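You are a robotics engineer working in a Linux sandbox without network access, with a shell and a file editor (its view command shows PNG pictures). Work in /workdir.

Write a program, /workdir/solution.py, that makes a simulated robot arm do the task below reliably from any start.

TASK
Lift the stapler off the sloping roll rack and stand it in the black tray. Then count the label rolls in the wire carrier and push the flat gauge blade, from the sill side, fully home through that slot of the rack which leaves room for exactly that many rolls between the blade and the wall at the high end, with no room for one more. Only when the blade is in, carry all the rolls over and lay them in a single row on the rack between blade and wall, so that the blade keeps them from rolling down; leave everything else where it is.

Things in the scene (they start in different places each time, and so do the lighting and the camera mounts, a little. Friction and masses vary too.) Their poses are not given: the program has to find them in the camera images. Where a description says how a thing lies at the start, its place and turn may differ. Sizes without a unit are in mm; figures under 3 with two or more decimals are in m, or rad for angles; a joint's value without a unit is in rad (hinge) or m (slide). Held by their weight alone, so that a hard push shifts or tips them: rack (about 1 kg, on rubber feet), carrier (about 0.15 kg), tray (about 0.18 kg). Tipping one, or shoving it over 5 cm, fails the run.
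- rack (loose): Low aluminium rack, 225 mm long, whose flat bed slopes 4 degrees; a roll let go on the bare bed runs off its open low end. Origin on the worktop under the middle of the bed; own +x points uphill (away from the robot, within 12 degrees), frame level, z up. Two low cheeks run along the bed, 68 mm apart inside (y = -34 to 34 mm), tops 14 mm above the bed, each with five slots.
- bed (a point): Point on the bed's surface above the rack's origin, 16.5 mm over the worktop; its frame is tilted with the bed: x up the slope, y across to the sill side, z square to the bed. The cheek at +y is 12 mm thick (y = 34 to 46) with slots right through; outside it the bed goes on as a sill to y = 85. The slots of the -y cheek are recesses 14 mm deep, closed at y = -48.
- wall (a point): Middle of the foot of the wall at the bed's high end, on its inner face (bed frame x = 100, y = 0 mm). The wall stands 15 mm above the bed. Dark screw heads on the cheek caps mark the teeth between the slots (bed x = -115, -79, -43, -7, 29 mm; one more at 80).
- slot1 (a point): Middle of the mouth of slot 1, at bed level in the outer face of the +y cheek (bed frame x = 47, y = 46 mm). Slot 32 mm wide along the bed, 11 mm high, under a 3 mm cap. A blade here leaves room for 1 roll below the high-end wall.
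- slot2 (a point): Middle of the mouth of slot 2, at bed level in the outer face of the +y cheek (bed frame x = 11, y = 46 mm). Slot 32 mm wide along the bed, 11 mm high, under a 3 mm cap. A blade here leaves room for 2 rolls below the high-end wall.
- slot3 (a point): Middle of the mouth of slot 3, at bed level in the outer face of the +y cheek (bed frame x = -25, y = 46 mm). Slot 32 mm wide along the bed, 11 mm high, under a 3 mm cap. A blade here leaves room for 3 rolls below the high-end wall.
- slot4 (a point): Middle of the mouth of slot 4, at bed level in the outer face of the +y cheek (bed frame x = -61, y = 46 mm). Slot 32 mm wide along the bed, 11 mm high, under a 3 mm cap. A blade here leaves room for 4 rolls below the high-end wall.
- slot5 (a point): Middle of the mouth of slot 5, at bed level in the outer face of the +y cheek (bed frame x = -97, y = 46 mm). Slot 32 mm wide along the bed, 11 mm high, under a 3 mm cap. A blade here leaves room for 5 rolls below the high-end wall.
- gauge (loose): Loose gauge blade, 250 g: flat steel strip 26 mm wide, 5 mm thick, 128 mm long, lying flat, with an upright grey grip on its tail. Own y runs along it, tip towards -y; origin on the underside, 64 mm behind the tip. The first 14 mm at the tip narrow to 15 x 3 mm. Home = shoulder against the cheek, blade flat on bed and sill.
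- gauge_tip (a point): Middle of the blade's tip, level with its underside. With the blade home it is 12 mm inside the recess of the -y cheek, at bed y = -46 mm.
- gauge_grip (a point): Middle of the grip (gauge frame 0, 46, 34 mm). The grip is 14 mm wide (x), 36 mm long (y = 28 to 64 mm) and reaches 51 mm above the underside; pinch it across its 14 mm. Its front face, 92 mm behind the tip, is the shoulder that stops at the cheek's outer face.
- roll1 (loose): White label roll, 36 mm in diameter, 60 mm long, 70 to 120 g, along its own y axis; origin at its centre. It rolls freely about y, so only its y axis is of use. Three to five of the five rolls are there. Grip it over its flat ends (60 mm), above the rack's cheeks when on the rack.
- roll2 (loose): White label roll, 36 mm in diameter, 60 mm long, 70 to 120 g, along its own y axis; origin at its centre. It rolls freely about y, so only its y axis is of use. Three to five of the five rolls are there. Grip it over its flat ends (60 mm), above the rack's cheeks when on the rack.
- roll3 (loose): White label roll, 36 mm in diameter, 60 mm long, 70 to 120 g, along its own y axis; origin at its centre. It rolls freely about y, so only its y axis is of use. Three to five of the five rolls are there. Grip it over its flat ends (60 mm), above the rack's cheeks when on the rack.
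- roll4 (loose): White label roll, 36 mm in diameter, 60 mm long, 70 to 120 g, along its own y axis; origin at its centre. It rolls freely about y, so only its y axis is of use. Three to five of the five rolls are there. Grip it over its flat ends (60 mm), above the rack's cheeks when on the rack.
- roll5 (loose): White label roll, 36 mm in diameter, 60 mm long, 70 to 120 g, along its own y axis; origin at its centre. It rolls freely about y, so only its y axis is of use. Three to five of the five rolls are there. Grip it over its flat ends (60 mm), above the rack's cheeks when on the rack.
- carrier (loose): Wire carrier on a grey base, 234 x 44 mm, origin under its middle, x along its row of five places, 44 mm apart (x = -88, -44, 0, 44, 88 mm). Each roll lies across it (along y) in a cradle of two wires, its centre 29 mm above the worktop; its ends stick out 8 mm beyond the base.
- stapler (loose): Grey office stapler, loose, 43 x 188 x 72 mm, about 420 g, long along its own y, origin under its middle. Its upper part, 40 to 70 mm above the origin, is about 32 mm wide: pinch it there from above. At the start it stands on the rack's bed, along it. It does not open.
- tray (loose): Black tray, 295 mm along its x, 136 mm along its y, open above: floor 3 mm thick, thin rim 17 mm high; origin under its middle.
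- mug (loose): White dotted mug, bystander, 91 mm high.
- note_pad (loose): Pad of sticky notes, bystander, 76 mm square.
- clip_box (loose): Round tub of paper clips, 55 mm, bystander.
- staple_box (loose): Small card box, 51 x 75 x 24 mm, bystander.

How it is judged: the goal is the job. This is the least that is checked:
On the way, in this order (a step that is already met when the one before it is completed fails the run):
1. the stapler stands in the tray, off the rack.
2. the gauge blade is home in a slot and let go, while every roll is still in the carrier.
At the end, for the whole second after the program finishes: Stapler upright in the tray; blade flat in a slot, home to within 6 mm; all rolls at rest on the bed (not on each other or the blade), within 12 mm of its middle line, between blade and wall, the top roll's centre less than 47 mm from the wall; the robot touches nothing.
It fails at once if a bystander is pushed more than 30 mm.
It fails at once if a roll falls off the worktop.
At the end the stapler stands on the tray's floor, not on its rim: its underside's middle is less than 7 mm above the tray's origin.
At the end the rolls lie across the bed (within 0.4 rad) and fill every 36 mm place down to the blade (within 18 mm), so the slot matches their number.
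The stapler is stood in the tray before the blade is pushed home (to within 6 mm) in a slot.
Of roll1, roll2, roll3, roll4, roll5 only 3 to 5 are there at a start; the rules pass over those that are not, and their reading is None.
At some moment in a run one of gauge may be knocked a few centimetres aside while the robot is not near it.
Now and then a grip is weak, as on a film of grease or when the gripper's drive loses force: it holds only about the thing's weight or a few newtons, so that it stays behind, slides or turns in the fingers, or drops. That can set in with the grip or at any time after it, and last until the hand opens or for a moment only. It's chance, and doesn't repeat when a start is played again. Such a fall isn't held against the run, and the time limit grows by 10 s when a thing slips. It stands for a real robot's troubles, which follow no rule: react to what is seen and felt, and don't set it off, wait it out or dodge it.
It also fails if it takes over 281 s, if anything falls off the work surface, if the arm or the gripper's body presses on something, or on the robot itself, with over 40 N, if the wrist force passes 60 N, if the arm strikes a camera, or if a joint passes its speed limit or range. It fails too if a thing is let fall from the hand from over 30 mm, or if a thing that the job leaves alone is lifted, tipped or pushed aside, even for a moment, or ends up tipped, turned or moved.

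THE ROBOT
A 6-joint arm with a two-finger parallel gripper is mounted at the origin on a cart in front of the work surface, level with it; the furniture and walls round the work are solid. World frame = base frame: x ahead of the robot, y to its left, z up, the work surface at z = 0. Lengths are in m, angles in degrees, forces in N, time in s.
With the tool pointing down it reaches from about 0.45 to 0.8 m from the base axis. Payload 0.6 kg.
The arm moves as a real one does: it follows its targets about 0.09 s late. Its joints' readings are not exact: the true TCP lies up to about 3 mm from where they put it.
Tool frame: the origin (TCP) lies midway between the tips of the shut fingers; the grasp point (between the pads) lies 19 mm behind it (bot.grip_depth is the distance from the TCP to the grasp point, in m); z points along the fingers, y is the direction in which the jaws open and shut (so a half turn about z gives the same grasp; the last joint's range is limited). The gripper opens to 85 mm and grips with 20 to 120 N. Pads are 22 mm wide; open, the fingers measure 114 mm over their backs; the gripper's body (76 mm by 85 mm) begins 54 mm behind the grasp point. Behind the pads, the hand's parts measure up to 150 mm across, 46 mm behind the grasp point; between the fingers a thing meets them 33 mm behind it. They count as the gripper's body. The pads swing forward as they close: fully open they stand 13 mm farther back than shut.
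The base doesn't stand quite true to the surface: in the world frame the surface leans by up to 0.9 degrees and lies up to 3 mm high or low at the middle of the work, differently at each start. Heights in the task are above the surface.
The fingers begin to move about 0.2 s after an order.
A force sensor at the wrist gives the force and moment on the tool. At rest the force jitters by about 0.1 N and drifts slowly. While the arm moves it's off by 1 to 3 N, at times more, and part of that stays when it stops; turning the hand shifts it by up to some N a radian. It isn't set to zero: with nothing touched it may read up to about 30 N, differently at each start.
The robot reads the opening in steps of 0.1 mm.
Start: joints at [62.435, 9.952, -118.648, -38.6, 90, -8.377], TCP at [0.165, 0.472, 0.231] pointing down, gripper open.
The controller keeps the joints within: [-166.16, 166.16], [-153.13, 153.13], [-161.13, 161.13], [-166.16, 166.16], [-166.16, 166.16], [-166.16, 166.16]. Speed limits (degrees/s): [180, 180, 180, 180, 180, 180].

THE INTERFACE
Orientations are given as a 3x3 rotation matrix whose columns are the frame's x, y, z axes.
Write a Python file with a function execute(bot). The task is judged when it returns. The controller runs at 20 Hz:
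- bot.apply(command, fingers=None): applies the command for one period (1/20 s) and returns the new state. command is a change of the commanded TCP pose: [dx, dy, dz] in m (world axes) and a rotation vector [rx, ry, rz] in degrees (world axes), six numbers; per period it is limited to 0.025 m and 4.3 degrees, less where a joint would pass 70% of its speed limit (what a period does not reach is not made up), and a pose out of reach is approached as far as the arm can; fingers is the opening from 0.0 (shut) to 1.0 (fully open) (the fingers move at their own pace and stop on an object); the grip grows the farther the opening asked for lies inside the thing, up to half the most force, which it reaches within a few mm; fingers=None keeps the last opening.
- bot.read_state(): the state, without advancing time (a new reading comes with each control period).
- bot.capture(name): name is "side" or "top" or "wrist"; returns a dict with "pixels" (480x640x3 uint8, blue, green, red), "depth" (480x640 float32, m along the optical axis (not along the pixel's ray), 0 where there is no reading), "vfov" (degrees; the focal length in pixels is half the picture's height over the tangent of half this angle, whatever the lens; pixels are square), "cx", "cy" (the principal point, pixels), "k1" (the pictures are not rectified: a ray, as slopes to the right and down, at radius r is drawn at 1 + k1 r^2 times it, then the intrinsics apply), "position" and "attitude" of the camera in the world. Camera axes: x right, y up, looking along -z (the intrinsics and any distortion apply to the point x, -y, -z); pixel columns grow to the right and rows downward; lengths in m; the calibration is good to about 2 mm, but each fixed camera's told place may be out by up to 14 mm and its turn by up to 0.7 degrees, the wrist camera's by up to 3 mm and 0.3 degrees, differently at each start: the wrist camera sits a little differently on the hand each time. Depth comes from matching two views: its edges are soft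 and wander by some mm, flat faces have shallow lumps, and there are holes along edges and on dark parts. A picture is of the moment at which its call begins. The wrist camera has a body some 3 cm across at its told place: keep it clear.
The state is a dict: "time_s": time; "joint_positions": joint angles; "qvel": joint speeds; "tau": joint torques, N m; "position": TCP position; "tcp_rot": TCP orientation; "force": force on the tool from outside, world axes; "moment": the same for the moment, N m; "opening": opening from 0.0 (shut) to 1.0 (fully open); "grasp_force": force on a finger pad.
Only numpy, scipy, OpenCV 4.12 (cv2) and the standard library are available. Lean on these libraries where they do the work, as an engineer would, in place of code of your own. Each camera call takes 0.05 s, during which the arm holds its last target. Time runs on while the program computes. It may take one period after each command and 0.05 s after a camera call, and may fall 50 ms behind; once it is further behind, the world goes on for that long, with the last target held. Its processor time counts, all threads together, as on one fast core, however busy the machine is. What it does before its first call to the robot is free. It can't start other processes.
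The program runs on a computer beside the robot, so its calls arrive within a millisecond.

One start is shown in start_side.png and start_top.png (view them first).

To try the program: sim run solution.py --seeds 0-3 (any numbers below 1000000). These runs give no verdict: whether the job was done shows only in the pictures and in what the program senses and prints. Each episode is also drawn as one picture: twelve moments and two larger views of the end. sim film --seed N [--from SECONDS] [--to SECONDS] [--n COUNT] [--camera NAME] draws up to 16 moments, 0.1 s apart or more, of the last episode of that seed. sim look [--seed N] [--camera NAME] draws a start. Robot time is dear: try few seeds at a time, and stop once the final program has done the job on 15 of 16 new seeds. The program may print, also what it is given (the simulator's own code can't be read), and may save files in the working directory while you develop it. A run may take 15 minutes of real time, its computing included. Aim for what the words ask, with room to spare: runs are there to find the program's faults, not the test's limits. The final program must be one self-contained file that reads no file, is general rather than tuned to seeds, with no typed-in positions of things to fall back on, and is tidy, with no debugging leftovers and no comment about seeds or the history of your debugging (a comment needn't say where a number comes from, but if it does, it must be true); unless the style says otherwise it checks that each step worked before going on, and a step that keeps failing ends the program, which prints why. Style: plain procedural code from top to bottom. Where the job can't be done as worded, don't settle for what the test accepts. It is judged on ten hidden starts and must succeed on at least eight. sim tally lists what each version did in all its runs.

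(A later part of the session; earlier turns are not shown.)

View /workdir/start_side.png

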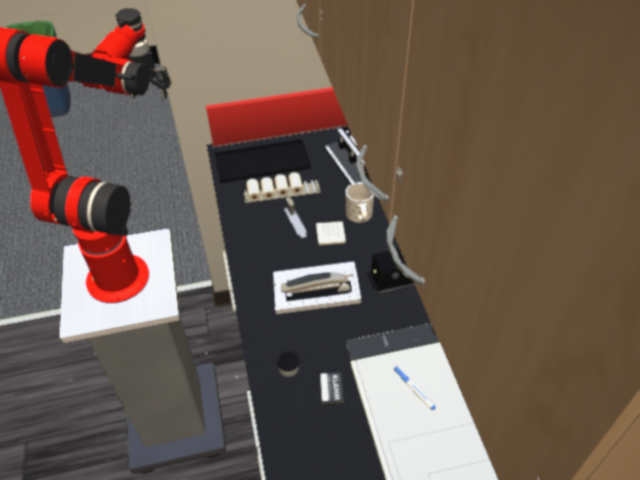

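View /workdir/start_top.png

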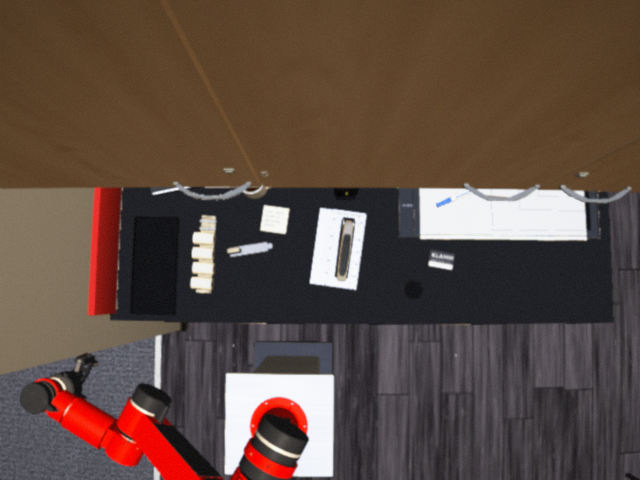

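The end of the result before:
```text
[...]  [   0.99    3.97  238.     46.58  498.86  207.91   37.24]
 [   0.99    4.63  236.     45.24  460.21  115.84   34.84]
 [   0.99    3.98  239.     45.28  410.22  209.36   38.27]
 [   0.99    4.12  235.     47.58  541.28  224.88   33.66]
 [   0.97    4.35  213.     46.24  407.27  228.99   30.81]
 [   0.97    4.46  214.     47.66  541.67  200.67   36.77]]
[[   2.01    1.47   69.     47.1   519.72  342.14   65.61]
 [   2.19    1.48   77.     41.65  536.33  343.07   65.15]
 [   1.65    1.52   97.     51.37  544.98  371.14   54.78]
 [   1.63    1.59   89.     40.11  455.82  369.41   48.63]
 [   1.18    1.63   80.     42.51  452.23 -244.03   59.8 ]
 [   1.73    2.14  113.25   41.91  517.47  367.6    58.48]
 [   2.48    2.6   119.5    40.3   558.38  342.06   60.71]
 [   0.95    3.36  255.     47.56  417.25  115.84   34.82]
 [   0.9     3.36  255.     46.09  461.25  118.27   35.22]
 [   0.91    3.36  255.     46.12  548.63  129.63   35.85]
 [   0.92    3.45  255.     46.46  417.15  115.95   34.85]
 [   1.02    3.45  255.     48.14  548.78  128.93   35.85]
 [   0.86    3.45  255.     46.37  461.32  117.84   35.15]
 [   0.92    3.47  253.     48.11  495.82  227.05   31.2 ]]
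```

```bash
cd /workdir; python3 - <<'E'
from ed import *
block('        misfit = np.abs','            rolls.append(roll)','''        misfit = np.abs(np.hypot(x[back], z[back]) - ROLL_RADIUS)
        if (back.sum() > 100 and np.percentile(misfit, 75) < 0.0014
                and np.percentile(view["grey"][::2, ::2][back], 25) > 140):
''')
rep("DBG=[]\n","")
block('def count_rolls','def hand_clearance','''def count_rolls(bot, rolls):
    """Look at the carrier until a second look confirms the highest count so far."""
    for attempt in range(TRIES):
        if rolls and attempt % 2 == 0:
            middle = np.mean([roll[:3, 3] for roll in rolls], axis=0)
            again = find_rolls(look(bot, middle, -90, 0.21, 0.05))
        else:
            again = merge_rolls(sweep(bot))
        if len(again) == len(rolls) and 3 <= len(rolls) <= 5:
            return again
        rolls = max(rolls, again, key=len)
    raise Failure("the rolls could not be counted")


''')
rep('''    if feel(bot, pose, 0.04, 6):
        return False
''','''    if feel(bot, pose, 0.04, 6):
        if local(pose, hand["pose"][:3, 3])[2] < -0.008:
            return False
        move(bot, hand["pose"] @ frame((0, 0, -0.003)))
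''')
rep("    return max(tops) + hang + 0.012","    return max(tops) + hang + 0.015")
rep('''def transfer_stapler(''','''def stapler_back(bot):
    """Tool z of the held stapler's back at two places in front of the fingers."""
    x, y, z = photograph(bot)[1].reshape(-1, 3).T
    strips = [z[(np.abs(x - ahead) < 0.005) & (np.abs(y) < 0.006) & (np.abs(z + 0.02) < 0.04)]
              for ahead in (0.025, 0.065)]
    return np.array([np.median(strip) if len(strip) else np.nan for strip in strips])


def transfer_stapler(''')
rep('''    if not (lift(bot, goal, STAPLER_OUTLINE, (-0.105, 0.105, 0.030), hang)
            and carry_over(bot, goal)):''','''    back = stapler_back(bot)
    if not (lift(bot, goal, STAPLER_OUTLINE, (-0.105, 0.105, 0.030), hang + 0.005)
            and np.all(np.abs(stapler_back(bot) - back) < 0.005) and carry_over(bot, goal)):''')
block('        # Each roll is laid just','        waiting[:0]','''        rolls = find_rolls(view)
        in_row = sum(on_bed(roll) for roll in rolls)
        if in_row == count:
            return
        # Each roll is laid just uphill of where the blade or the row so far will stop it.
        laid = min(max(laid, in_row), count - 1)
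        first = (local(scene["bed"], gauge[:3, 3])[0] + BLADE_HALF_WIDTH
                 + np.sqrt(ROLL_RADIUS ** 2 - (ROLL_RADIUS - BLADE_THICKNESS) ** 2))
        stop = first + 2 * ROLL_RADIUS * laid
        x = min(stop + 0.005, (stop + WALL_X - ROLL_RADIUS) / 2)
''')
rep("    count = len(waiting)\n","    count, laid = len(waiting), 0\n")
save()
s=open('rec.py').read()
s=s.replace("clear_height ","stapler_back ").replace(" hand_clearance","")
open('rec.py','w').write(s)
open('inj.py','w').write('''
import random as _r
_carry=carry_over; _n={'stapler':1,'gauge':1,'roll':2}
def carry_over(bot,goal):
    kind='stapler' if abs(hand['opening']-.017)<1e-4 else 'gauge' if hand['opening']==0 else 'roll'
    if _n[kind] and kind in KINDS:
        _n[kind]-=1; _r.seed(); u=_r.uniform(0.05,0.9); poses=glide(raised(goal, hand["pose"][2, 3] - goal[2, 3]),0.3)
        k=max(int(u*len(poses))-4,0); ap=bot.apply; st=[0]; w=opening(bot)
        def f(c,fi=None):
            st[0]+=1
            return ap(c,(w+0.005)/0.085 if k<st[0]<=k+5 else fi)
        bot.apply=f; print('inject',kind,round(u,2),'t',round(bot.read_state()['time_s']+k*.05+.2,1))
        r=_carry(bot,goal); bot.apply=ap; return r
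    return _carry(bot,goal)
''')
E
cat > runi.sh <<'E'
(cat solution.py; echo "KINDS='$2'"; cat inj.py rec.py) > devi.py; sim run devi.py --seeds $1
E
mv data/r_* old/; bash runi.sh 9-12 "stapler gauge roll"
```

```text
seed 9: ran (27.75 s, 0.85 s of it while the program computed)
  peaks (forces smoothed over 0.04 s; joint_speed as a share of its limit): {'wrist_N': 5.84, 'joint_speed': 0.29}
  printed:
    inject stapler 0.34 t 16.4
    The stapler was not held; looking for it again.
    Stopped: the stapler is nowhere to be seen the right way up.
    tag 24103728 camera err 0.0016583153849704627
seed 10: ran (26.46 s, 0.91 s of it while the program computed)
  peaks (forces smoothed over 0.04 s; joint_speed as a share of its limit): {'wrist_N': 5.82, 'joint_speed': 0.29}
  printed:
    inject stapler 0.14 t 15.9
    The stapler was not held; looking for it again.
    Stopped: the stapler is nowhere to be seen the right way up.
    tag 24105711 camera err -0.0014748472359138345
seed 11: ran (28.44 s, 0.69 s of it while the program computed)
  peaks (forces smoothed over 0.04 s; joint_speed as a share of its limit): {'wrist_N': 5.3, 'joint_speed': 0.33}
  printed:
    inject stapler 0.84 t 18.5
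    The stapler was not held; looking for it again.
    Stopped: the stapler is nowhere to be seen the right way up.
    tag 24106222 camera err 0.0013315207193264236
seed 12: ran (27.72 s, 0.92 s of it while the program computed)
  peaks (forces smoothed over 0.04 s; joint_speed as a share of its limit): {'wrist_N': 6.34, 'joint_speed': 0.33}
  printed:
    inject stapler 0.68 t 17.6
    The stapler was not held; looking for it again.
    Stopped: the stapler is nowhere to be seen the right way up.
    tag 24108780 camera err 9.443444785751196e-05
seed 9 drawn, picture: /workdir/pics/film_27_9.png
seed 10 drawn, picture: /workdir/pics/film_27_10.png
seed 11 drawn, picture: /workdir/pics/film_27_11.png
seed 12 drawn, picture: /workdir/pics/film_27_12.png
4 run
```

```bash
cd /workdir; python3 - <<'E'
from lib import *
import solution as S
ims=[]
for t in ('24103728','24105711','24106222','24108780'):
    d=load(t); i=9; ims.append(np.hstack([d['shots'][i]['pixels'],zcol(view(S,d,i)['heights'],-.01,.1)]))
cv2.imwrite('a.png',np.vstack(ims))
E
sim film --seed 9 --from 16.2 --to 17.4 --n 12; tail -12 data/r_24103728.txt | cut -c1-150
```

View /workdir/a.png

```text
picture: /workdir/pics/part_0_9.png
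11.14-14.44 #6 grasp( <[ 475.7 -280.    52.7] y8.8 p3.6> 0.0320 0.0350) -> True open 31.1 f 60
14.44-14.49 #7 stapler_back() -> [-37.4 -28.9]
14.49-15.24 #7 lift( <[467.7 345.3  36.7] y-2.0 p-0.4> (-0.105, 0.105, 0.04) (-0.105, 0.105, 0.03) 0.0380) -> True
15.24-15.29 #8 stapler_back() -> [-36.1 -27.5]
15.29-16.79 #8 carry_over( <[467.7 345.3  36.7] y-2.0 p-0.4>) -> False
16.79-16.79 #8 set_down() -> None
18.94-18.94 #9 find_stapler() -> None
21.04-21.04 #10 find_stapler() -> None
22.34-22.34 #11 find_stapler() -> None
23.69-23.69 #12 find_stapler() -> None
25.04-25.04 #13 find_stapler() -> None
26.39-26.39 #14 find_stapler() -> None
```

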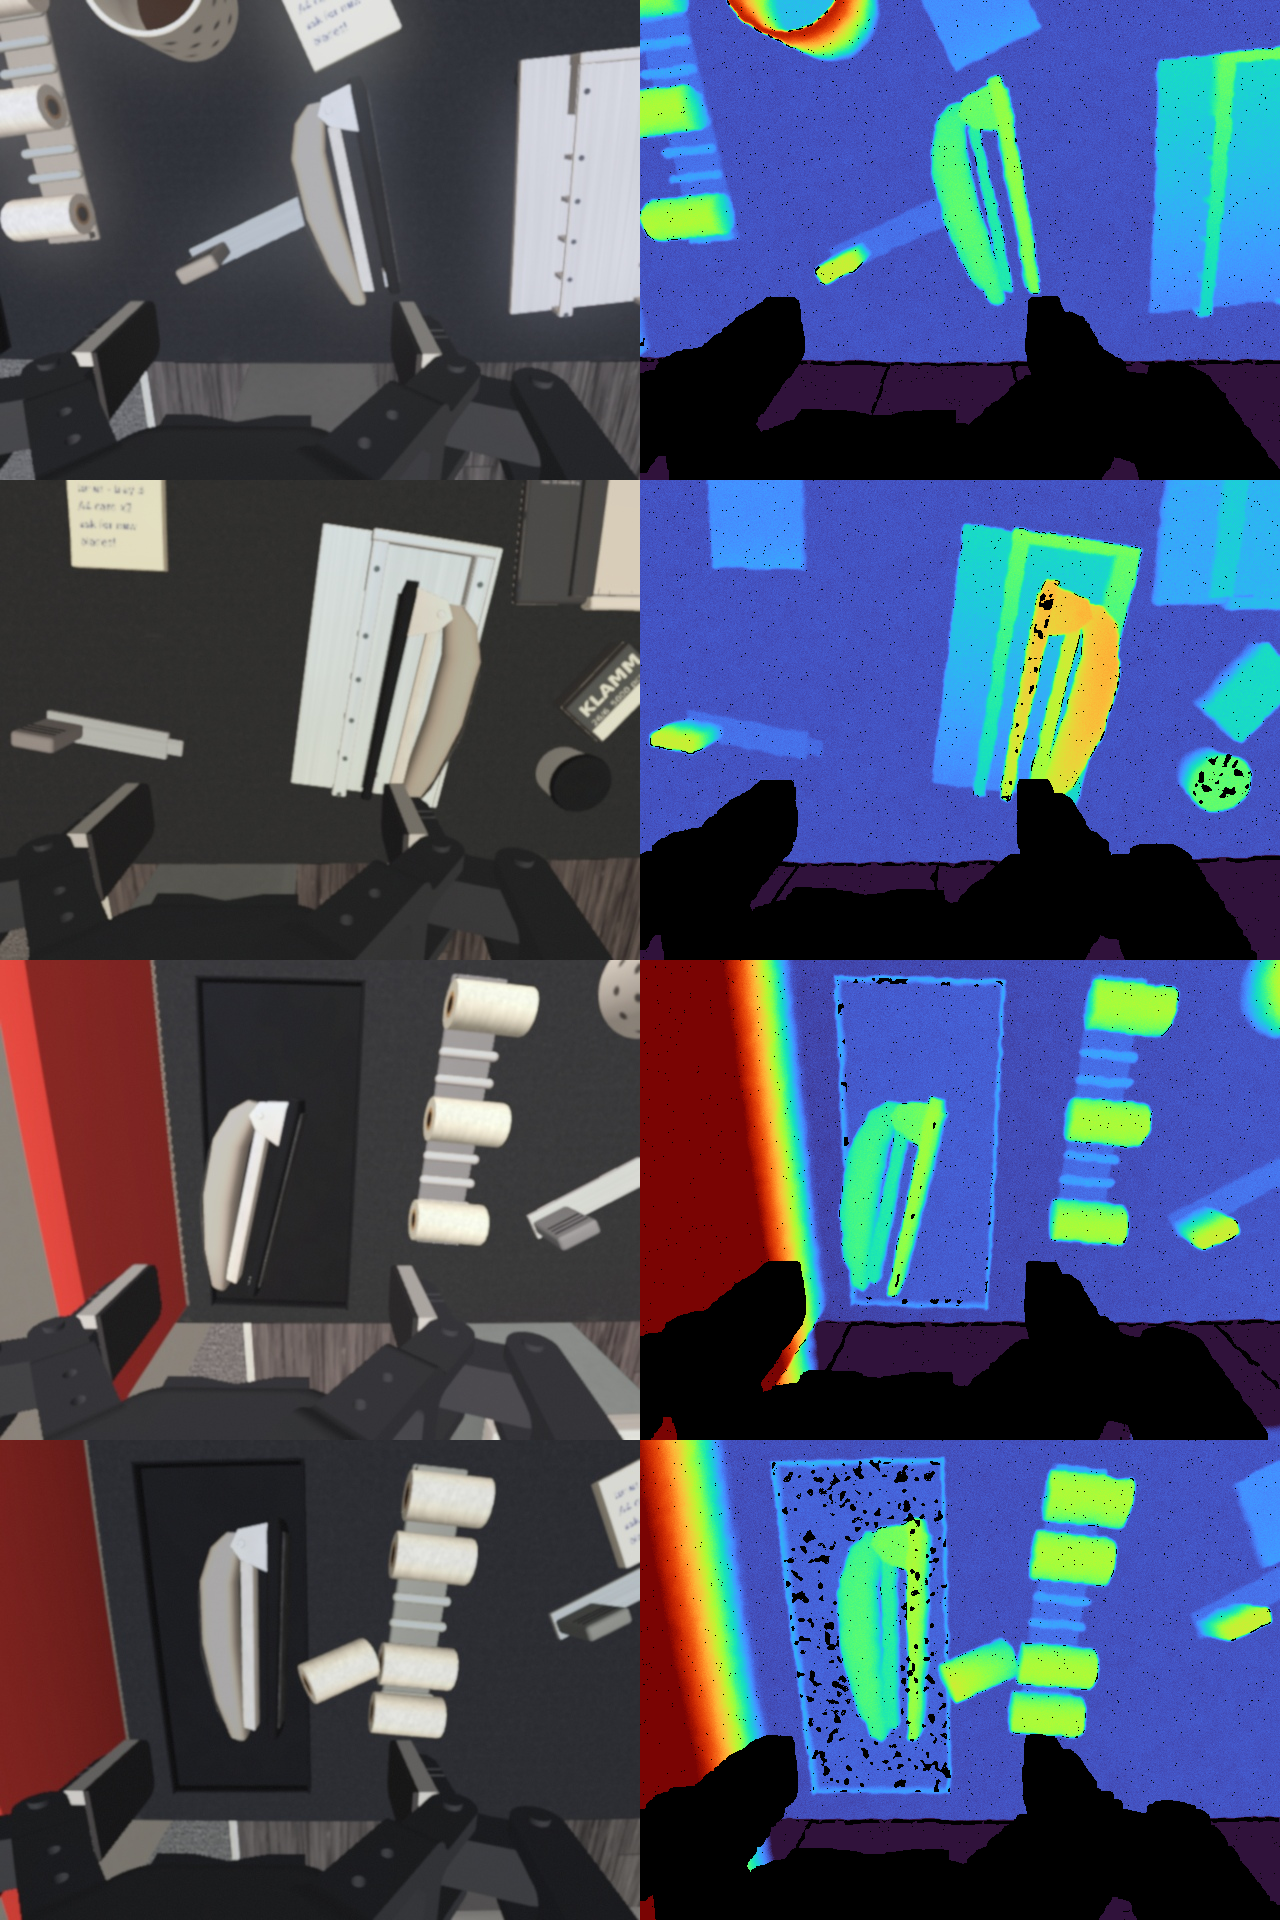

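```bash
cd /workdir; python3 - <<'E'
from ed import *
block('def stapler_back','def clear_stapler','''def stapler_ends(bot):
    """Tool z of the line of the held stapler's back, drawn out to its two ends."""
    x, y, z = photograph(bot)[1].reshape(-1, 3).T
    back = (np.abs(x - 0.045) < 0.022) & (np.abs(y) < 0.006) & (np.abs(z + 0.02) < 0.04)
    if back.sum() < 200:
        return np.full(2, np.inf)
    return np.polyval(np.polyfit(x[back], z[back], 1), (-0.094, 0.094))


def transfer_stapler(bot, stapler):
    """One try at standing the stapler in the tray. Returns whether it was put down there."""
    reach, hang = 0.038, 0.033      # TCP below the stapler's back, and above its underside
    if not grasp(bot, stapler @ frame((0, 0, -reach), DOWN), 0.032, 0.035):
        return False
    # Off the tray's middle line, towards the robot, so that the hand keeps off the side wall.
    tray = scene["tray"]
    goal = tray @ frame((0, -0.015 * np.sign(tray[:2, 1] @ tray[:2, 3]), hang), DOWN)
    # It topples if it falls far: check the grip while it is low, and do not linger when it is high.
    ends = stapler_ends(bot)
    if not (carry_to(bot, raised(hand["pose"], 0.020), 0.1)
            and np.all(stapler_ends(bot) < ends + 0.007) and bot.read_state()["grasp_force"] > 30
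            and lift(bot, goal, STAPLER_OUTLINE, (-0.105, 0.105, 0.030), hang + 0.003)
            and carry_over(bot, goal, 0.42)):
        set_down(bot)
        return False
    sag = np.clip(np.nan_to_num(np.max(stapler_ends(bot) - ends), nan=1), 0, 0.05)
    if (carry_to(bot, raised(goal, sag + 0.010), 0.2)
            and not feel(bot, raised(goal, -0.008), 0.008, 2.5)):
        set_down(bot)
    return holding(bot)


''')
rep('''def carry_over(bot, goal):
    return carry_to(bot, raised(goal, hand["pose"][2, 3] - goal[2, 3]), 0.3)''','''def carry_over(bot, goal, speed=0.3):
    return carry_to(bot, raised(goal, hand["pose"][2, 3] - goal[2, 3]), speed)''')
rep('''hand["pose"][2, 3] + 0.025, goal[2, 3])''','''hand["pose"][2, 3] + 0.020, goal[2, 3])''')
rep('''height - hand["pose"][2, 3]), 0.12)''','''height - hand["pose"][2, 3]), 0.15)''')
save()
E
sed -i 's/stapler_back/stapler_ends/' rec.py; sed -i 's/def carry_over(bot,goal)/def carry_over(bot,goal,*a)/; s/_carry(bot,goal)/_carry(bot,goal,*a)/g' inj.py
mv data/r_* old/; bash runi.sh 9-12 "gauge roll"
```

```text
seed 9: ran (129.43 s, 4.68 s of it while the program computed)
  peaks (forces smoothed over 0.04 s; joint_speed as a share of its limit): {'wrist_N': 6.23, 'joint_speed': 0.7}
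  printed:
    The stapler stands in the tray.
    inject gauge 0.61 t 35.7
    The blade did not go home; looking for it again.
    The blade is home in slot 3.
    inject roll 0.71 t 67.0
    The roll was not held; looking for it again.
    inject roll 0.65 t 79.7
    The roll was not held; looking for it again.
    Stopped: a roll is missing or does not lie on its side.
    tag 24294503 camera err 0.0016583153849704627
seed 10: ran (145.92 s, 4.97 s of it while the program computed)
  peaks (forces smoothed over 0.04 s; joint_speed as a share of its limit): {'wrist_N': 6.35, 'joint_speed': 0.41}
  printed:
    The stapler stands in the tray.
    inject gauge 0.65 t 35.1
    The blade did not go home; looking for it again.
    The blade is home in slot 4.
    inject roll 0.29 t 65.3
    The roll was not held; looking for it again.
    The blade does not look home; checking it.
    inject roll 0.89 t 94.5
    The roll was not held; looking for it again.
    All rolls lie between blade and wall.
    tag 24311468 camera err -0.0014748472359138345
seed 11: ran (162.76 s, 5.86 s of it while the program computed)
  peaks (forces smoothed over 0.04 s; joint_speed as a share of its limit): {'wrist_N': 13.84, 'joint_speed': 0.49}
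  printed:
    The stapler stands in the tray.
    inject gauge 0.09 t 42.9
    The blade did not go home; looking for it again.
    The blade is home in slot 3.
    inject roll 0.63 t 83.7
    The roll was not held; looking for it again.
    The roll was not held; looking for it again.
    The roll was not held; looking for it again.
    inject roll 0.24 t 104.3
    The roll was not held; looking for it again.
    All rolls lie between blade and wall.
    tag 24322692 camera err 0.0013315207193264236
seed 12: ran (160.81 s, 5.81 s of it while the program computed)
  peaks (forces smoothed over 0.04 s; joint_speed as a share of its limit): {'wrist_N': 15.22, 'joint_speed': 0.48}
  printed:
    The stapler stands in the tray.
    inject gauge 0.64 t 35.6
    The blade did not go home; looking for it again.
    The blade is home in slot 5.
    The roll was not held; looking for it again.
    inject roll 0.59 t 93.5
    The roll was not held; looking for it again.
    inject roll 0.2 t 102.0
    The roll was not held; looking for it again.
    The roll was not held; looking for it again.
    The roll was not held; looking for it again.
    The roll was not held; looking for it again.
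    The roll was not held; looking for it again.
    The roll was not held; looking for it again.
    The roll was not held; looking for it again.
    The roll was not held; looking for it again.
    The roll was not held; looking for it again.
    The roll was not held; looking for it again.
    Stopped: the rolls could not all be laid on the bed.
    tag 24336771 camera err 9.443444785751196e-05
seed 9 drawn, picture: /workdir/pics/film_31_9.png
seed 10 drawn, picture: /workdir/pics/film_31_10.png
seed 11 drawn, picture: /workdir/pics/film_31_11.png
seed 12 drawn, picture: /workdir/pics/film_31_12.png
4 run
```

```bash
cd /workdir; for t in 24294503 24336771 24322692; do echo == $t; sed -n '/push_home/,$p' data/r_$t.txt | grep -v "find_bed\|set_down" | grep -v "feel.*False\|lift.*True" | cut -c1-210 | head -52; done
```

View /workdir/pics/film_31_9.png

View /workdir/pics/film_31_12.png

```text
== 24294503
47.47-53.02 #19 push_home( <[ 453.2 -224.    39.4] y-83.4 p0.5>) -> True
55.42-55.42 #20 find_gauge() -> <[ 454.3 -221.5   18.5] y-82.7 p0.6> bed<[-24.8  64.6  -0.3] y-89.2 p0.0>
58.12-58.17 #21 find_gauge() -> <[ 456.2 -220.9   18.5] y-84.3 p0.4> bed<[-23.6  64.1  -0.3] y-90.9 p0.0>
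58.17-58.17 #21 find_rolls() -> [] bed[]
61.12-61.52 #22 find_rolls() -> [<[462.8 207.8  30.6] y6.0 p-0.3>,<[549.9 219.   30. ] y6.0 p-0.3>] bed[]
61.52-64.58 #22 grasp( <[462.8 207.8  27.6] y6.0 p-0.3> 0.0600 0.0160) -> True open 57.8 f 63
65.22-67.38 #22 carry_over( <[ 492.7 -281.    39.1] y6.6 p3.5>) -> False
69.67-69.67 #23 find_gauge() -> <[ 453.3 -221.3   18.2] y-82.4 p0.4> bed<[-26.5  64.   -0.4] y-89.0 p0.0>
69.67-69.82 #23 find_rolls() -> [<[ 502.6 -115.3   20.2] y-25.9 p-0.2>] bed[]
70.62-70.78 #24 find_rolls() -> [<[ 502.8 -115.2   20.3] y-26.8 p-0.2>] bed[]
73.62-74.09 #25 find_rolls() -> [<[550.6 217.8  29.6] y6.1 p-0.4>,<[638.4 220.5  29.1] y6.5 p-0.4>] bed[]
74.09-77.19 #25 grasp( <[550.6 217.7  26.6] y6.1 p-0.4> 0.0600 0.0160) -> True open 57.8 f 64
77.99-80.04 #25 carry_over( <[ 489.7 -281.4   38.9] y6.6 p3.6>) -> False
82.14-82.14 #26 find_gauge() -> <[ 453.1 -221.3   18.2] y-83.9 p0.4> bed<[-26.7  64.   -0.3] y-90.5 p0.0>
82.14-82.30 #26 find_rolls() -> [<[ 490.2 -108.5   20.3] y-26.2 p-0.2>] bed[]
83.25-83.41 #27 find_rolls() -> [<[ 490.5 -108.1   20.4] y-25.7 p-0.2>] bed[]
86.26-86.41 #28 find_rolls() -> [<[639.  220.   28.8] y5.4 p-0.4>] bed[]
86.41-89.51 #28 grasp( <[639.  220.   25.8] y5.4 p-0.4> 0.0600 0.0160) -> True open 57.8 f 64
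90.56-93.31 #28 carry_over( <[ 489.5 -281.4   38.9] y6.6 p3.6>) -> True
93.31-93.56 #29 held_roll() -> [-0.9  0.  -1.5]
99.26-99.26 #30 find_gauge() -> <[ 453.5 -221.3   18.2] y-81.8 p0.5> bed<[-26.3  63.9  -0.4] y-88.4 p-0.0>
99.26-99.51 #30 find_rolls() -> [<[ 482.7 -282.6   38.6] y5.4 p-0.6>,<[ 490.2 -108.4   20.3] y-26.7 p-0.2>] bed[[-3.2 -0.5 18.1]]
100.66-100.77 #31 find_rolls() -> [<[ 482.5 -284.7   38.6] y5.8 p-0.6>,<[ 489.8 -108.8   20.2] y-26.8 p-0.2>] bed[[-3.6 -2.5 18.1]]
102.07-102.18 #32 find_rolls() -> [<[ 483.5 -281.9   39.3] y5.7 p-0.5>,<[ 491.2 -108.3   21. ] y-26.7 p-0.2>] bed[[-2.2  0.2 18.7]]
103.53-103.62 #33 find_rolls() -> [<[ 493.2 -106.1   22. ] y-26.7 p-0.1>] bed[]
104.97-105.04 #34 find_rolls() -> [<[ 494.2 -105.1   22.3] y-26.2 p-0.1>] bed[]
106.39-106.44 #35 find_rolls() -> [] bed[]
109.34-109.62 #36 find_rolls() -> [<[ 483.7 -281.4   39.2] y5.4 p-0.5>,<[ 491.8 -107.8   20.9] y-26.7 p-0.2>] bed[[-2.   0.7 18.6]]
109.62-113.28 #36 grasp( <[ 493.1 -108.5   18.3] y-26.3 p29.8> 0.0600 0.0160) -> True open 57.5 f 63
114.12-115.08 #36 carry_over( <[ 525.6 -277.2   41.2] y6.6 p3.6>) -> True
115.08-115.33 #37 held_roll() -> [-3.7  0.   0.7]
120.72-120.72 #38 find_gauge() -> <[ 453.3 -221.6   18.3] y-82.1 p0.5> bed<[-26.6  63.7  -0.3] y-88.7 p0.0>
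120.78-121.05 #38 find_rolls() -> [<[ 483.  -282.8   38.4] y5.6 p-0.6>,<[ 517.9 -275.3   40.8] y5.6 p-0.6>] bed[[-3.  -0.7 17.9],[32.7  2.7 18.2]]
122.20-122.33 #39 find_rolls() -> [<[ 482.7 -285.    38.4] y6.1 p-0.6>,<[ 517.3 -276.2   40.6] y5.6 p-0.6>] bed[[-3.5 -2.8 17.9],[31.9  1.9 18.1]]
123.63-123.77 #40 find_rolls() -> [<[ 483.8 -282.4   39.1] y5.6 p-0.5>,<[ 518.5 -274.4   41.4] y5.1 p-0.5>] bed[[-2.1 -0.4 18.5],[33.3  3.6 18.7]]
125.12-125.20 #41 find_rolls() -> [] bed[]
126.55-126.60 #42 find_rolls() -> [] bed[]
127.95-128.01 #43 find_rolls() -> [] bed[]
== 24336771
47.22-53.12 #20 push_home( <[ 439.  -100.8   32.4] y-97.2 p0.5>) -> True
55.87-55.87 #21 find_gauge() -> <[ 687.1 -161.    11.1] y-107.4 p-16.3> bed<[154.   34.3 -23.3] y-101.8 p-15.8>
57.47-57.58 #22 find_gauge() -> None
60.02-60.02 #23 find_gauge() -> <[441.5 -98.9  12.9] y-100.1 p0.2> bed<[-96.2  65.7   0.2] y-93.0 p0.0>
62.48-62.48 #24 find_gauge() -> <[442.6 -99.7  13.2] y-96.5 p0.5> bed<[-95.1  65.1   0.4] y-89.4 p-0.0>
62.48-65.58 #24 grasp( <[ 440.9 -101.4   29.8] y-97.1 p0.5> 0.0140 0.0240) -> True open 13.1 f 60
66.97-68.33 #24 feel( <[ 438.2 -106.2   31.2] y-97.1 p0.5> 0.0050 1.5000) -> True left[-5.4  0.   0.1]
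68.33-69.08 #24 feel( <[ 439.1 -100.9   29. ] y-97.1 p0.5> 0.0050 1.5000) -> True left[ 0.1 -0.  -1.1]
66.38-69.08 #24 push_home( <[ 438.7 -102.2   31.1] y-97.1 p0.5>) -> True
62.48-69.08 #24 reseat_gauge( <[442.6 -99.7  13.2] y-96.5 p0.5> 5) -> True
71.83-71.83 #25 find_gauge() -> <[ 441.8 -100.2   12.7] y-98.6 p0.3> bed<[-95.8  64.5  -0.2] y-91.6 p0.0>
74.53-74.53 #26 find_gauge() -> <[442.6 -98.8  13.1] y-99.3 p0.2> bed<[-96.1  64.4   0. ] y-92.3 p0.0>
74.53-74.61 #26 find_rolls() -> [] bed[]
77.11-77.75 #27 find_rolls() -> [<[435.8 234.2  29.9] y-5.2 p0.6>,<[479.3 228.7  30.5] y-5.7 p0.6>,<[523.4 225.8  30.8] y-4.6 p0.6>] bed[]
77.75-80.85 #27 grasp( <[435.8 234.2  26.9] y-5.2 p0.6> 0.0600 0.0160) -> True open 57.8 f 63
80.85-81.25 #27 lift( <[ 463.4 -166.1   34. ] y-7.0 p4.6> (-0.024, 0.024, 0.05) (-0.024, 0.024, 0.038) 0.0180) -> False
85.25-85.25 #28 find_gauge() -> <[441.9 -98.4  13.2] y-98.2 p0.3> bed<[-96.8  64.7  -0.2] y-91.1 p0.0>
85.25-85.33 #28 find_rolls() -> [] bed[]
87.83-88.42 #29 find_rolls() -> [<[436.  234.1  29.9] y-5.1 p0.6>,<[479.6 228.7  30.5] y-5.8 p0.6>,<[523.6 225.6  30.9] y-5.0 p0.6>] bed[]
88.42-91.53 #29 grasp( <[436.  234.   26.9] y-5.1 p0.6> 0.0600 0.0160) -> True open 57.8 f 63
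92.33-93.88 #29 carry_over( <[ 462.7 -166.    34.1] y-7.0 p4.5>) -> False
96.17-96.17 #30 find_gauge() -> <[442.8 -98.9  13.2] y-99.4 p0.2> bed<[-95.9  64.2  -0.2] y-92.3 p-0.0>
96.17-96.29 #30 find_rolls() -> [<[458.6 -27.3  20.9] y-6.1 p0.5>] bed[]
97.39-97.53 #31 find_rolls() -> [<[459.4 -26.8  20.9] y-5.7 p0.5>] bed[]
97.53-100.88 #31 grasp( <[459.4 -26.8  17.9] y-5.7 p0.5> 0.0600 0.0160) -> True open 57.7 f 64
101.78-102.33 #31 carry_over( <[ 463.6 -166.1   34.1] y-7.0 p4.6>) -> False
104.53-104.53 #32 find_gauge() -> <[442.3 -99.2  13.2] y-96.9 p0.4> bed<[-96.3  64.   -0. ] y-89.9 p0.0>
104.53-104.66 #32 find_rolls() -> [<[461.6 -36.2  21. ] y-11.9 p0.5>] bed[]
105.66-105.81 #33 find_rolls() -> [<[462.  -34.9  21.1] y-11.8 p0.5>] bed[]
107.16-108.11 #33 feel( <[462.  -35.   18.1] y-11.8 p0.5> 0.0400 6) -> True left[  1.1   0.2 -26.4]
105.81-108.11 #33 grasp( <[462.  -35.   18.1] y-11.8 p0.5> 0.0600 0.0160) -> False open 76.0 f 8
110.86-110.86 #34 find_gauge() -> <[442.5 -99.   13.1] y-100.0 p0.1> bed<[-96.2  64.2  -0.3] y-93.0 p0.0>
110.86-110.97 #34 find_rolls() -> [<[461.6 -35.6  21.1] y-11.6 p0.6>] bed[]
112.22-112.37 #35 find_rolls() -> [<[463.1 -34.2  21. ] y-11.8 p0.6>] bed[]
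113.47-114.42 #35 feel( <[463.2 -34.3  18. ] y-11.8 p0.6> 0.0400 6) -> True left[  0.7   0.  -26. ]
112.37-114.42 #35 grasp( <[463.2 -34.3  18. ] y-11.8 p0.6> 0.0600 0.0160) -> False open 76.0 f 7
117.17-117.17 #36 find_gauge() -> <[443.  -97.9  13.1] y-103.2 p-0.2> bed<[-95.8  65.4  -0.1] y-96.2 p0.0>
117.17-117.29 #36 find_rolls() -> [<[461.6 -36.2  21. ] y-11.2 p0.6>] bed[]
118.54-118.68 #37 find_rolls() -> [<[463.1 -34.5  21. ] y-11.6 p0.6>] bed[]
119.78-120.73 #37 feel( <[463.1 -34.5  18. ] y-11.6 p0.6> 0.0400 6) -> True left[  1.1   0.  -26.4]
118.68-120.73 #37 grasp( <[463.1 -34.5  18. ] y-11.6 p0.6> 0.0600 0.0160) -> False open 76.0 f 8
123.48-123.48 #38 find_gauge() -> <[443.3 -99.2  13. ] y-100.4 p0.2> bed<[-95.3  64.3  -0.1] y-93.4 p-0.0>
123.48-123.60 #38 find_rolls() -> [<[461.6 -36.3  21.1] y-11.8 p0.6>] bed[]
124.85-124.98 #39 find_rolls() -> [<[463.1 -34.2  21.1] y-11.8 p0.6>] bed[]
126.08-127.03 #39 feel( <[463.1 -34.2  18.1] y-11.8 p0.6> 0.0400 6) -> True left[  1.4   0.  -26.6]
124.98-127.03 #39 grasp( <[463.1 -34.2  18.1] y-11.8 p0.6> 0.0600 0.0160) -> False open 76.0 f 9
129.78-129.78 #40 find_gauge() -> <[442.9 -98.1  13.2] y-103.0 p-0.2> bed<[-95.8  65.2  -0.2] y-96.0 p-0.0>
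129.78-129.89 #40 find_rolls() -> [<[461.5 -36.1  21. ] y-11.6 p0.6>] bed[]
131.14-131.26 #41 find_rolls() -> [<[463.2 -34.4  21. ] y-11.8 p0.6>] bed[]
132.36-133.26 #41 feel( <[463.2 -34.4  18. ] y-11.8 p0.6> 0.0400 6) -> True left[ -0.2   0.  -27. ]
131.26-133.26 #41 grasp( <[463.2 -34.4  18. ] y-11.8 p0.6> 0.0600 0.0160) -> False open 76.0 f 6
136.01-136.01 #42 find_gauge() -> <[443.4 -98.6  13.3] y-103.4 p-0.1> bed<[-95.3  64.8   0.1] y-96.4 p-0.0>
== 24322692
64.57-70.07 #27 push_home( <[ 511.1 -117.8   32.9] y-100.6 p0.3>) -> True
72.47-72.47 #28 find_gauge() -> <[ 512.8 -115.2   12.7] y-101.1 p0.3> bed<[-25.3  65.   -0. ] y-90.5 p-0.0>
75.17-75.22 #29 find_gauge() -> <[ 511.6 -118.    12.3] y-97.7 p0.8> bed<[-24.3  64.6  -0.4] y-87.1 p0.0>
75.22-75.27 #29 find_rolls() -> [] bed[]
77.87-78.21 #30 find_rolls() -> [<[423.5 247.8  24.6] y-5.3 p0.4>,<[511.1 240.4  25.4] y-5.1 p0.4>] bed[]
78.21-81.36 #30 grasp( <[423.6 247.7  21.6] y-5.3 p0.4> 0.0600 0.0160) -> True open 58.0 f 64
82.21-84.01 #30 carry_over( <[ 528.3 -186.7   33.6] y-10.6 p4.3>) -> False
86.21-86.21 #31 find_gauge() -> <[ 511.7 -118.4   12.3] y-100.0 p0.5> bed<[-24.2  64.3  -0.4] y-89.4 p-0.0>
86.21-86.33 #31 find_rolls() -> [<[503.3 -52.3  14.9] y-5.0 p0.2>] bed[]
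87.18-87.31 #32 find_rolls() -> [<[503.9 -51.9  15. ] y-4.8 p0.3>] bed[]
88.71-89.46 #32 feel( <[503.9 -51.9  12. ] y-4.8 p0.3> 0.0400 6) -> True left[  0.5   0.2 -33.8]
87.31-89.46 #32 grasp( <[503.9 -51.9  12. ] y-4.8 p0.3> 0.0600 0.0160) -> False open 76.0 f 7
92.16-92.16 #33 find_gauge() -> <[ 511.4 -118.7   12.4] y-100.7 p0.5> bed<[-24.5  64.   -0.4] y-90.0 p0.0>
92.16-92.28 #33 find_rolls() -> [<[503.1 -52.2  14.9] y-5.1 p0.2>] bed[]
93.42-93.58 #34 find_rolls() -> [<[504.5 -51.   15.4] y-5.5 p0.3>] bed[]
94.78-95.58 #34 feel( <[504.5 -51.1  12.4] y-5.5 p0.3> 0.0400 6) -> True left[  1.2   0.  -32.5]
93.58-95.58 #34 grasp( <[504.5 -51.1  12.4] y-5.5 p0.3> 0.0600 0.0160) -> False open 76.0 f 8
98.28-98.28 #35 find_gauge() -> <[ 511.7 -118.4   12.3] y-102.1 p0.6> bed<[-24.3  64.4  -0.3] y-91.5 p0.0>
98.28-98.42 #35 find_rolls() -> [<[503.5 -52.4  14.9] y-5.0 p0.2>] bed[]
99.57-99.72 #36 find_rolls() -> [<[504.4 -51.   15.4] y-5.6 p0.3>] bed[]
100.92-102.52 #36 feel( <[504.4 -51.1  12.4] y-5.6 p0.3> 0.0400 6) -> True left[ 1.2  0.2 -1.8]
99.72-103.17 #36 grasp( <[504.4 -51.1  12.4] y-5.6 p0.3> 0.0600 0.0160) -> True open 57.5 f 64
104.07-104.62 #36 carry_over( <[ 528.3 -186.8   33.6] y-10.6 p4.4>) -> False
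106.77-106.77 #37 find_gauge() -> <[ 513.4 -118.4   12.5] y-106.0 p0.1> bed<[-22.6  64.7  -0.2] y-95.4 p-0.0>
106.77-106.89 #37 find_rolls() -> [<[531.  -16.2  14.6] y-32.4 p0.5>] bed[]
107.64-107.79 #38 find_rolls() -> [<[531.  -17.   14.5] y-32.2 p0.6>] bed[]
110.29-110.72 #39 find_rolls() -> [<[511.4 239.6  25.2] y-5.9 p0.4>,<[598.7 229.7  26. ] y-5.5 p0.4>] bed[]
110.72-113.87 #39 grasp( <[511.4 239.5  22.2] y-5.9 p0.4> 0.0600 0.0160) -> True open 58.0 f 64
114.67-116.92 #39 carry_over( <[ 529.9 -187.1   33.6] y-10.6 p4.5>) -> True
116.92-117.17 #40 held_roll() -> [-0.4  0.  -1.7]
122.57-122.57 #41 find_gauge() -> <[ 513.4 -118.6   12.5] y-104.5 p0.3> bed<[-22.4  64.6  -0.2] y-93.9 p-0.0>
122.57-122.78 #41 find_rolls() -> [<[ 519.8 -186.4   33.2] y-12.4 p0.3>,<[530.9 -16.5  14.5] y-32.4 p0.5>] bed[[-2.2 -1.2 18.3]]
125.28-125.47 #42 find_rolls() -> [<[599.  228.6  25.7] y-5.5 p0.4>] bed[]
125.47-128.57 #42 grasp( <[599.  228.5  22.7] y-5.5 p0.4> 0.0600 0.0160) -> True open 58.0 f 64
129.67-131.92 #42 carry_over( <[ 565.4 -193.7   36.5] y-10.6 p4.4>) -> True
131.92-132.17 #43 held_roll() -> [-0.6  0.  -1.8]
138.02-138.02 #44 find_gauge() -> <[ 513.3 -118.3   12.5] y-107.0 p0.2> bed<[-22.5  64.8  -0.2] y-96.5 p0.0>
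138.02-138.34 #44 find_rolls() -> [<[ 519.8 -186.1   32.9] y-12.0 p0.3>,<[531.  -16.5  14.5] y-32.3 p0.5>,<[ 554.8 -192.8   35.8] y-12.8 p0.3>] bed[[-2.3 -0.8 18.1],[33.5 -1.1 18.2]]
139.74-139.86 #45 find_rolls() -> [<[ 517.8 -187.9   32. ] y-13.1 p0.3>,<[ 553.3 -194.5   34.7] y-12.9 p0.3>] bed[[-4.  -3.  17.2],[32.2 -3.1 17.3]]
141.16-141.30 #46 find_rolls() -> [<[ 519.7 -187.4   33.1] y-12.8 p0.4>,<[530.5 -17.8  14.6] y-33.0 p0.6>,<[ 554.6 -193.7   35.9] y-12.4 p0.4>] bed[[-2.1 -2.2 18.2],[33.5 -2.  18.4]]
142.65-142.80 #47 find_rolls() -> [<[ 521.3 -184.1   34.5] y-13.4 p0.4>,<[532.6 -16.4  16.1] y-33.6 p0.6>,<[ 556.  -192.4   37.5] y-12.4 p0.4>] bed[[-1.   1.3 19.6],[34.7 -0.5 19.9]]
144.15-144.23 #48 find_rolls() -> [<[534.3 -13.8  17.2] y-32.9 p0.6>] bed[]
145.58-145.63 #49 find_rolls() -> [] bed[]
148.03-148.52 #50 find_rolls() -> [<[ 521.2 -184.8   34. ] y-12.3 p0.4>,<[532.8 -15.7  15.4] y-32.5 p0.6>,<[ 556.5 -191.2   36.9] y-12.9 p0.4>] bed[[-1.1  0.6 19.1],[35.   0.7 19.3]]
148.52-152.07 #50 grasp( <[533.2 -16.   12.5] y-32.4 p10.6> 0.0600 0.0160) -> True open 58.0 f 64
153.02-154.07 #50 carry_over( <[ 599.1 -199.9   38.9] y-10.5 p4.3>) -> True
154.07-154.32 #51 held_roll() -> [-1.5  0.  -1.2]
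156.12-157.12 #51 feel( <[ 600.8 -200.2   36.7] y-10.5 p4.3> 0.0070 1.5000) -> True left[ 0.1  0.  -0.8]
159.92-159.97 #52 find_gauge() -> <[ 513.7 -118.1   12.6] y-108.7 p-0.2> bed<[-22.2  65.1  -0.4] y-98.1 p0.0>
159.97-160.36 #52 find_rolls() -> [<[ 519.8 -186.1   32.9] y-12.5 p0.3>,<[ 554.6 -193.7   35.7] y-12.6 p0.3>,<[ 590.3 -197.8   38.4] y-12.9 p0.3>] bed[[-2.2 -0.8 18. ],[33.4 -1.9 18. ],[69.5  0.5 17.9]]
```

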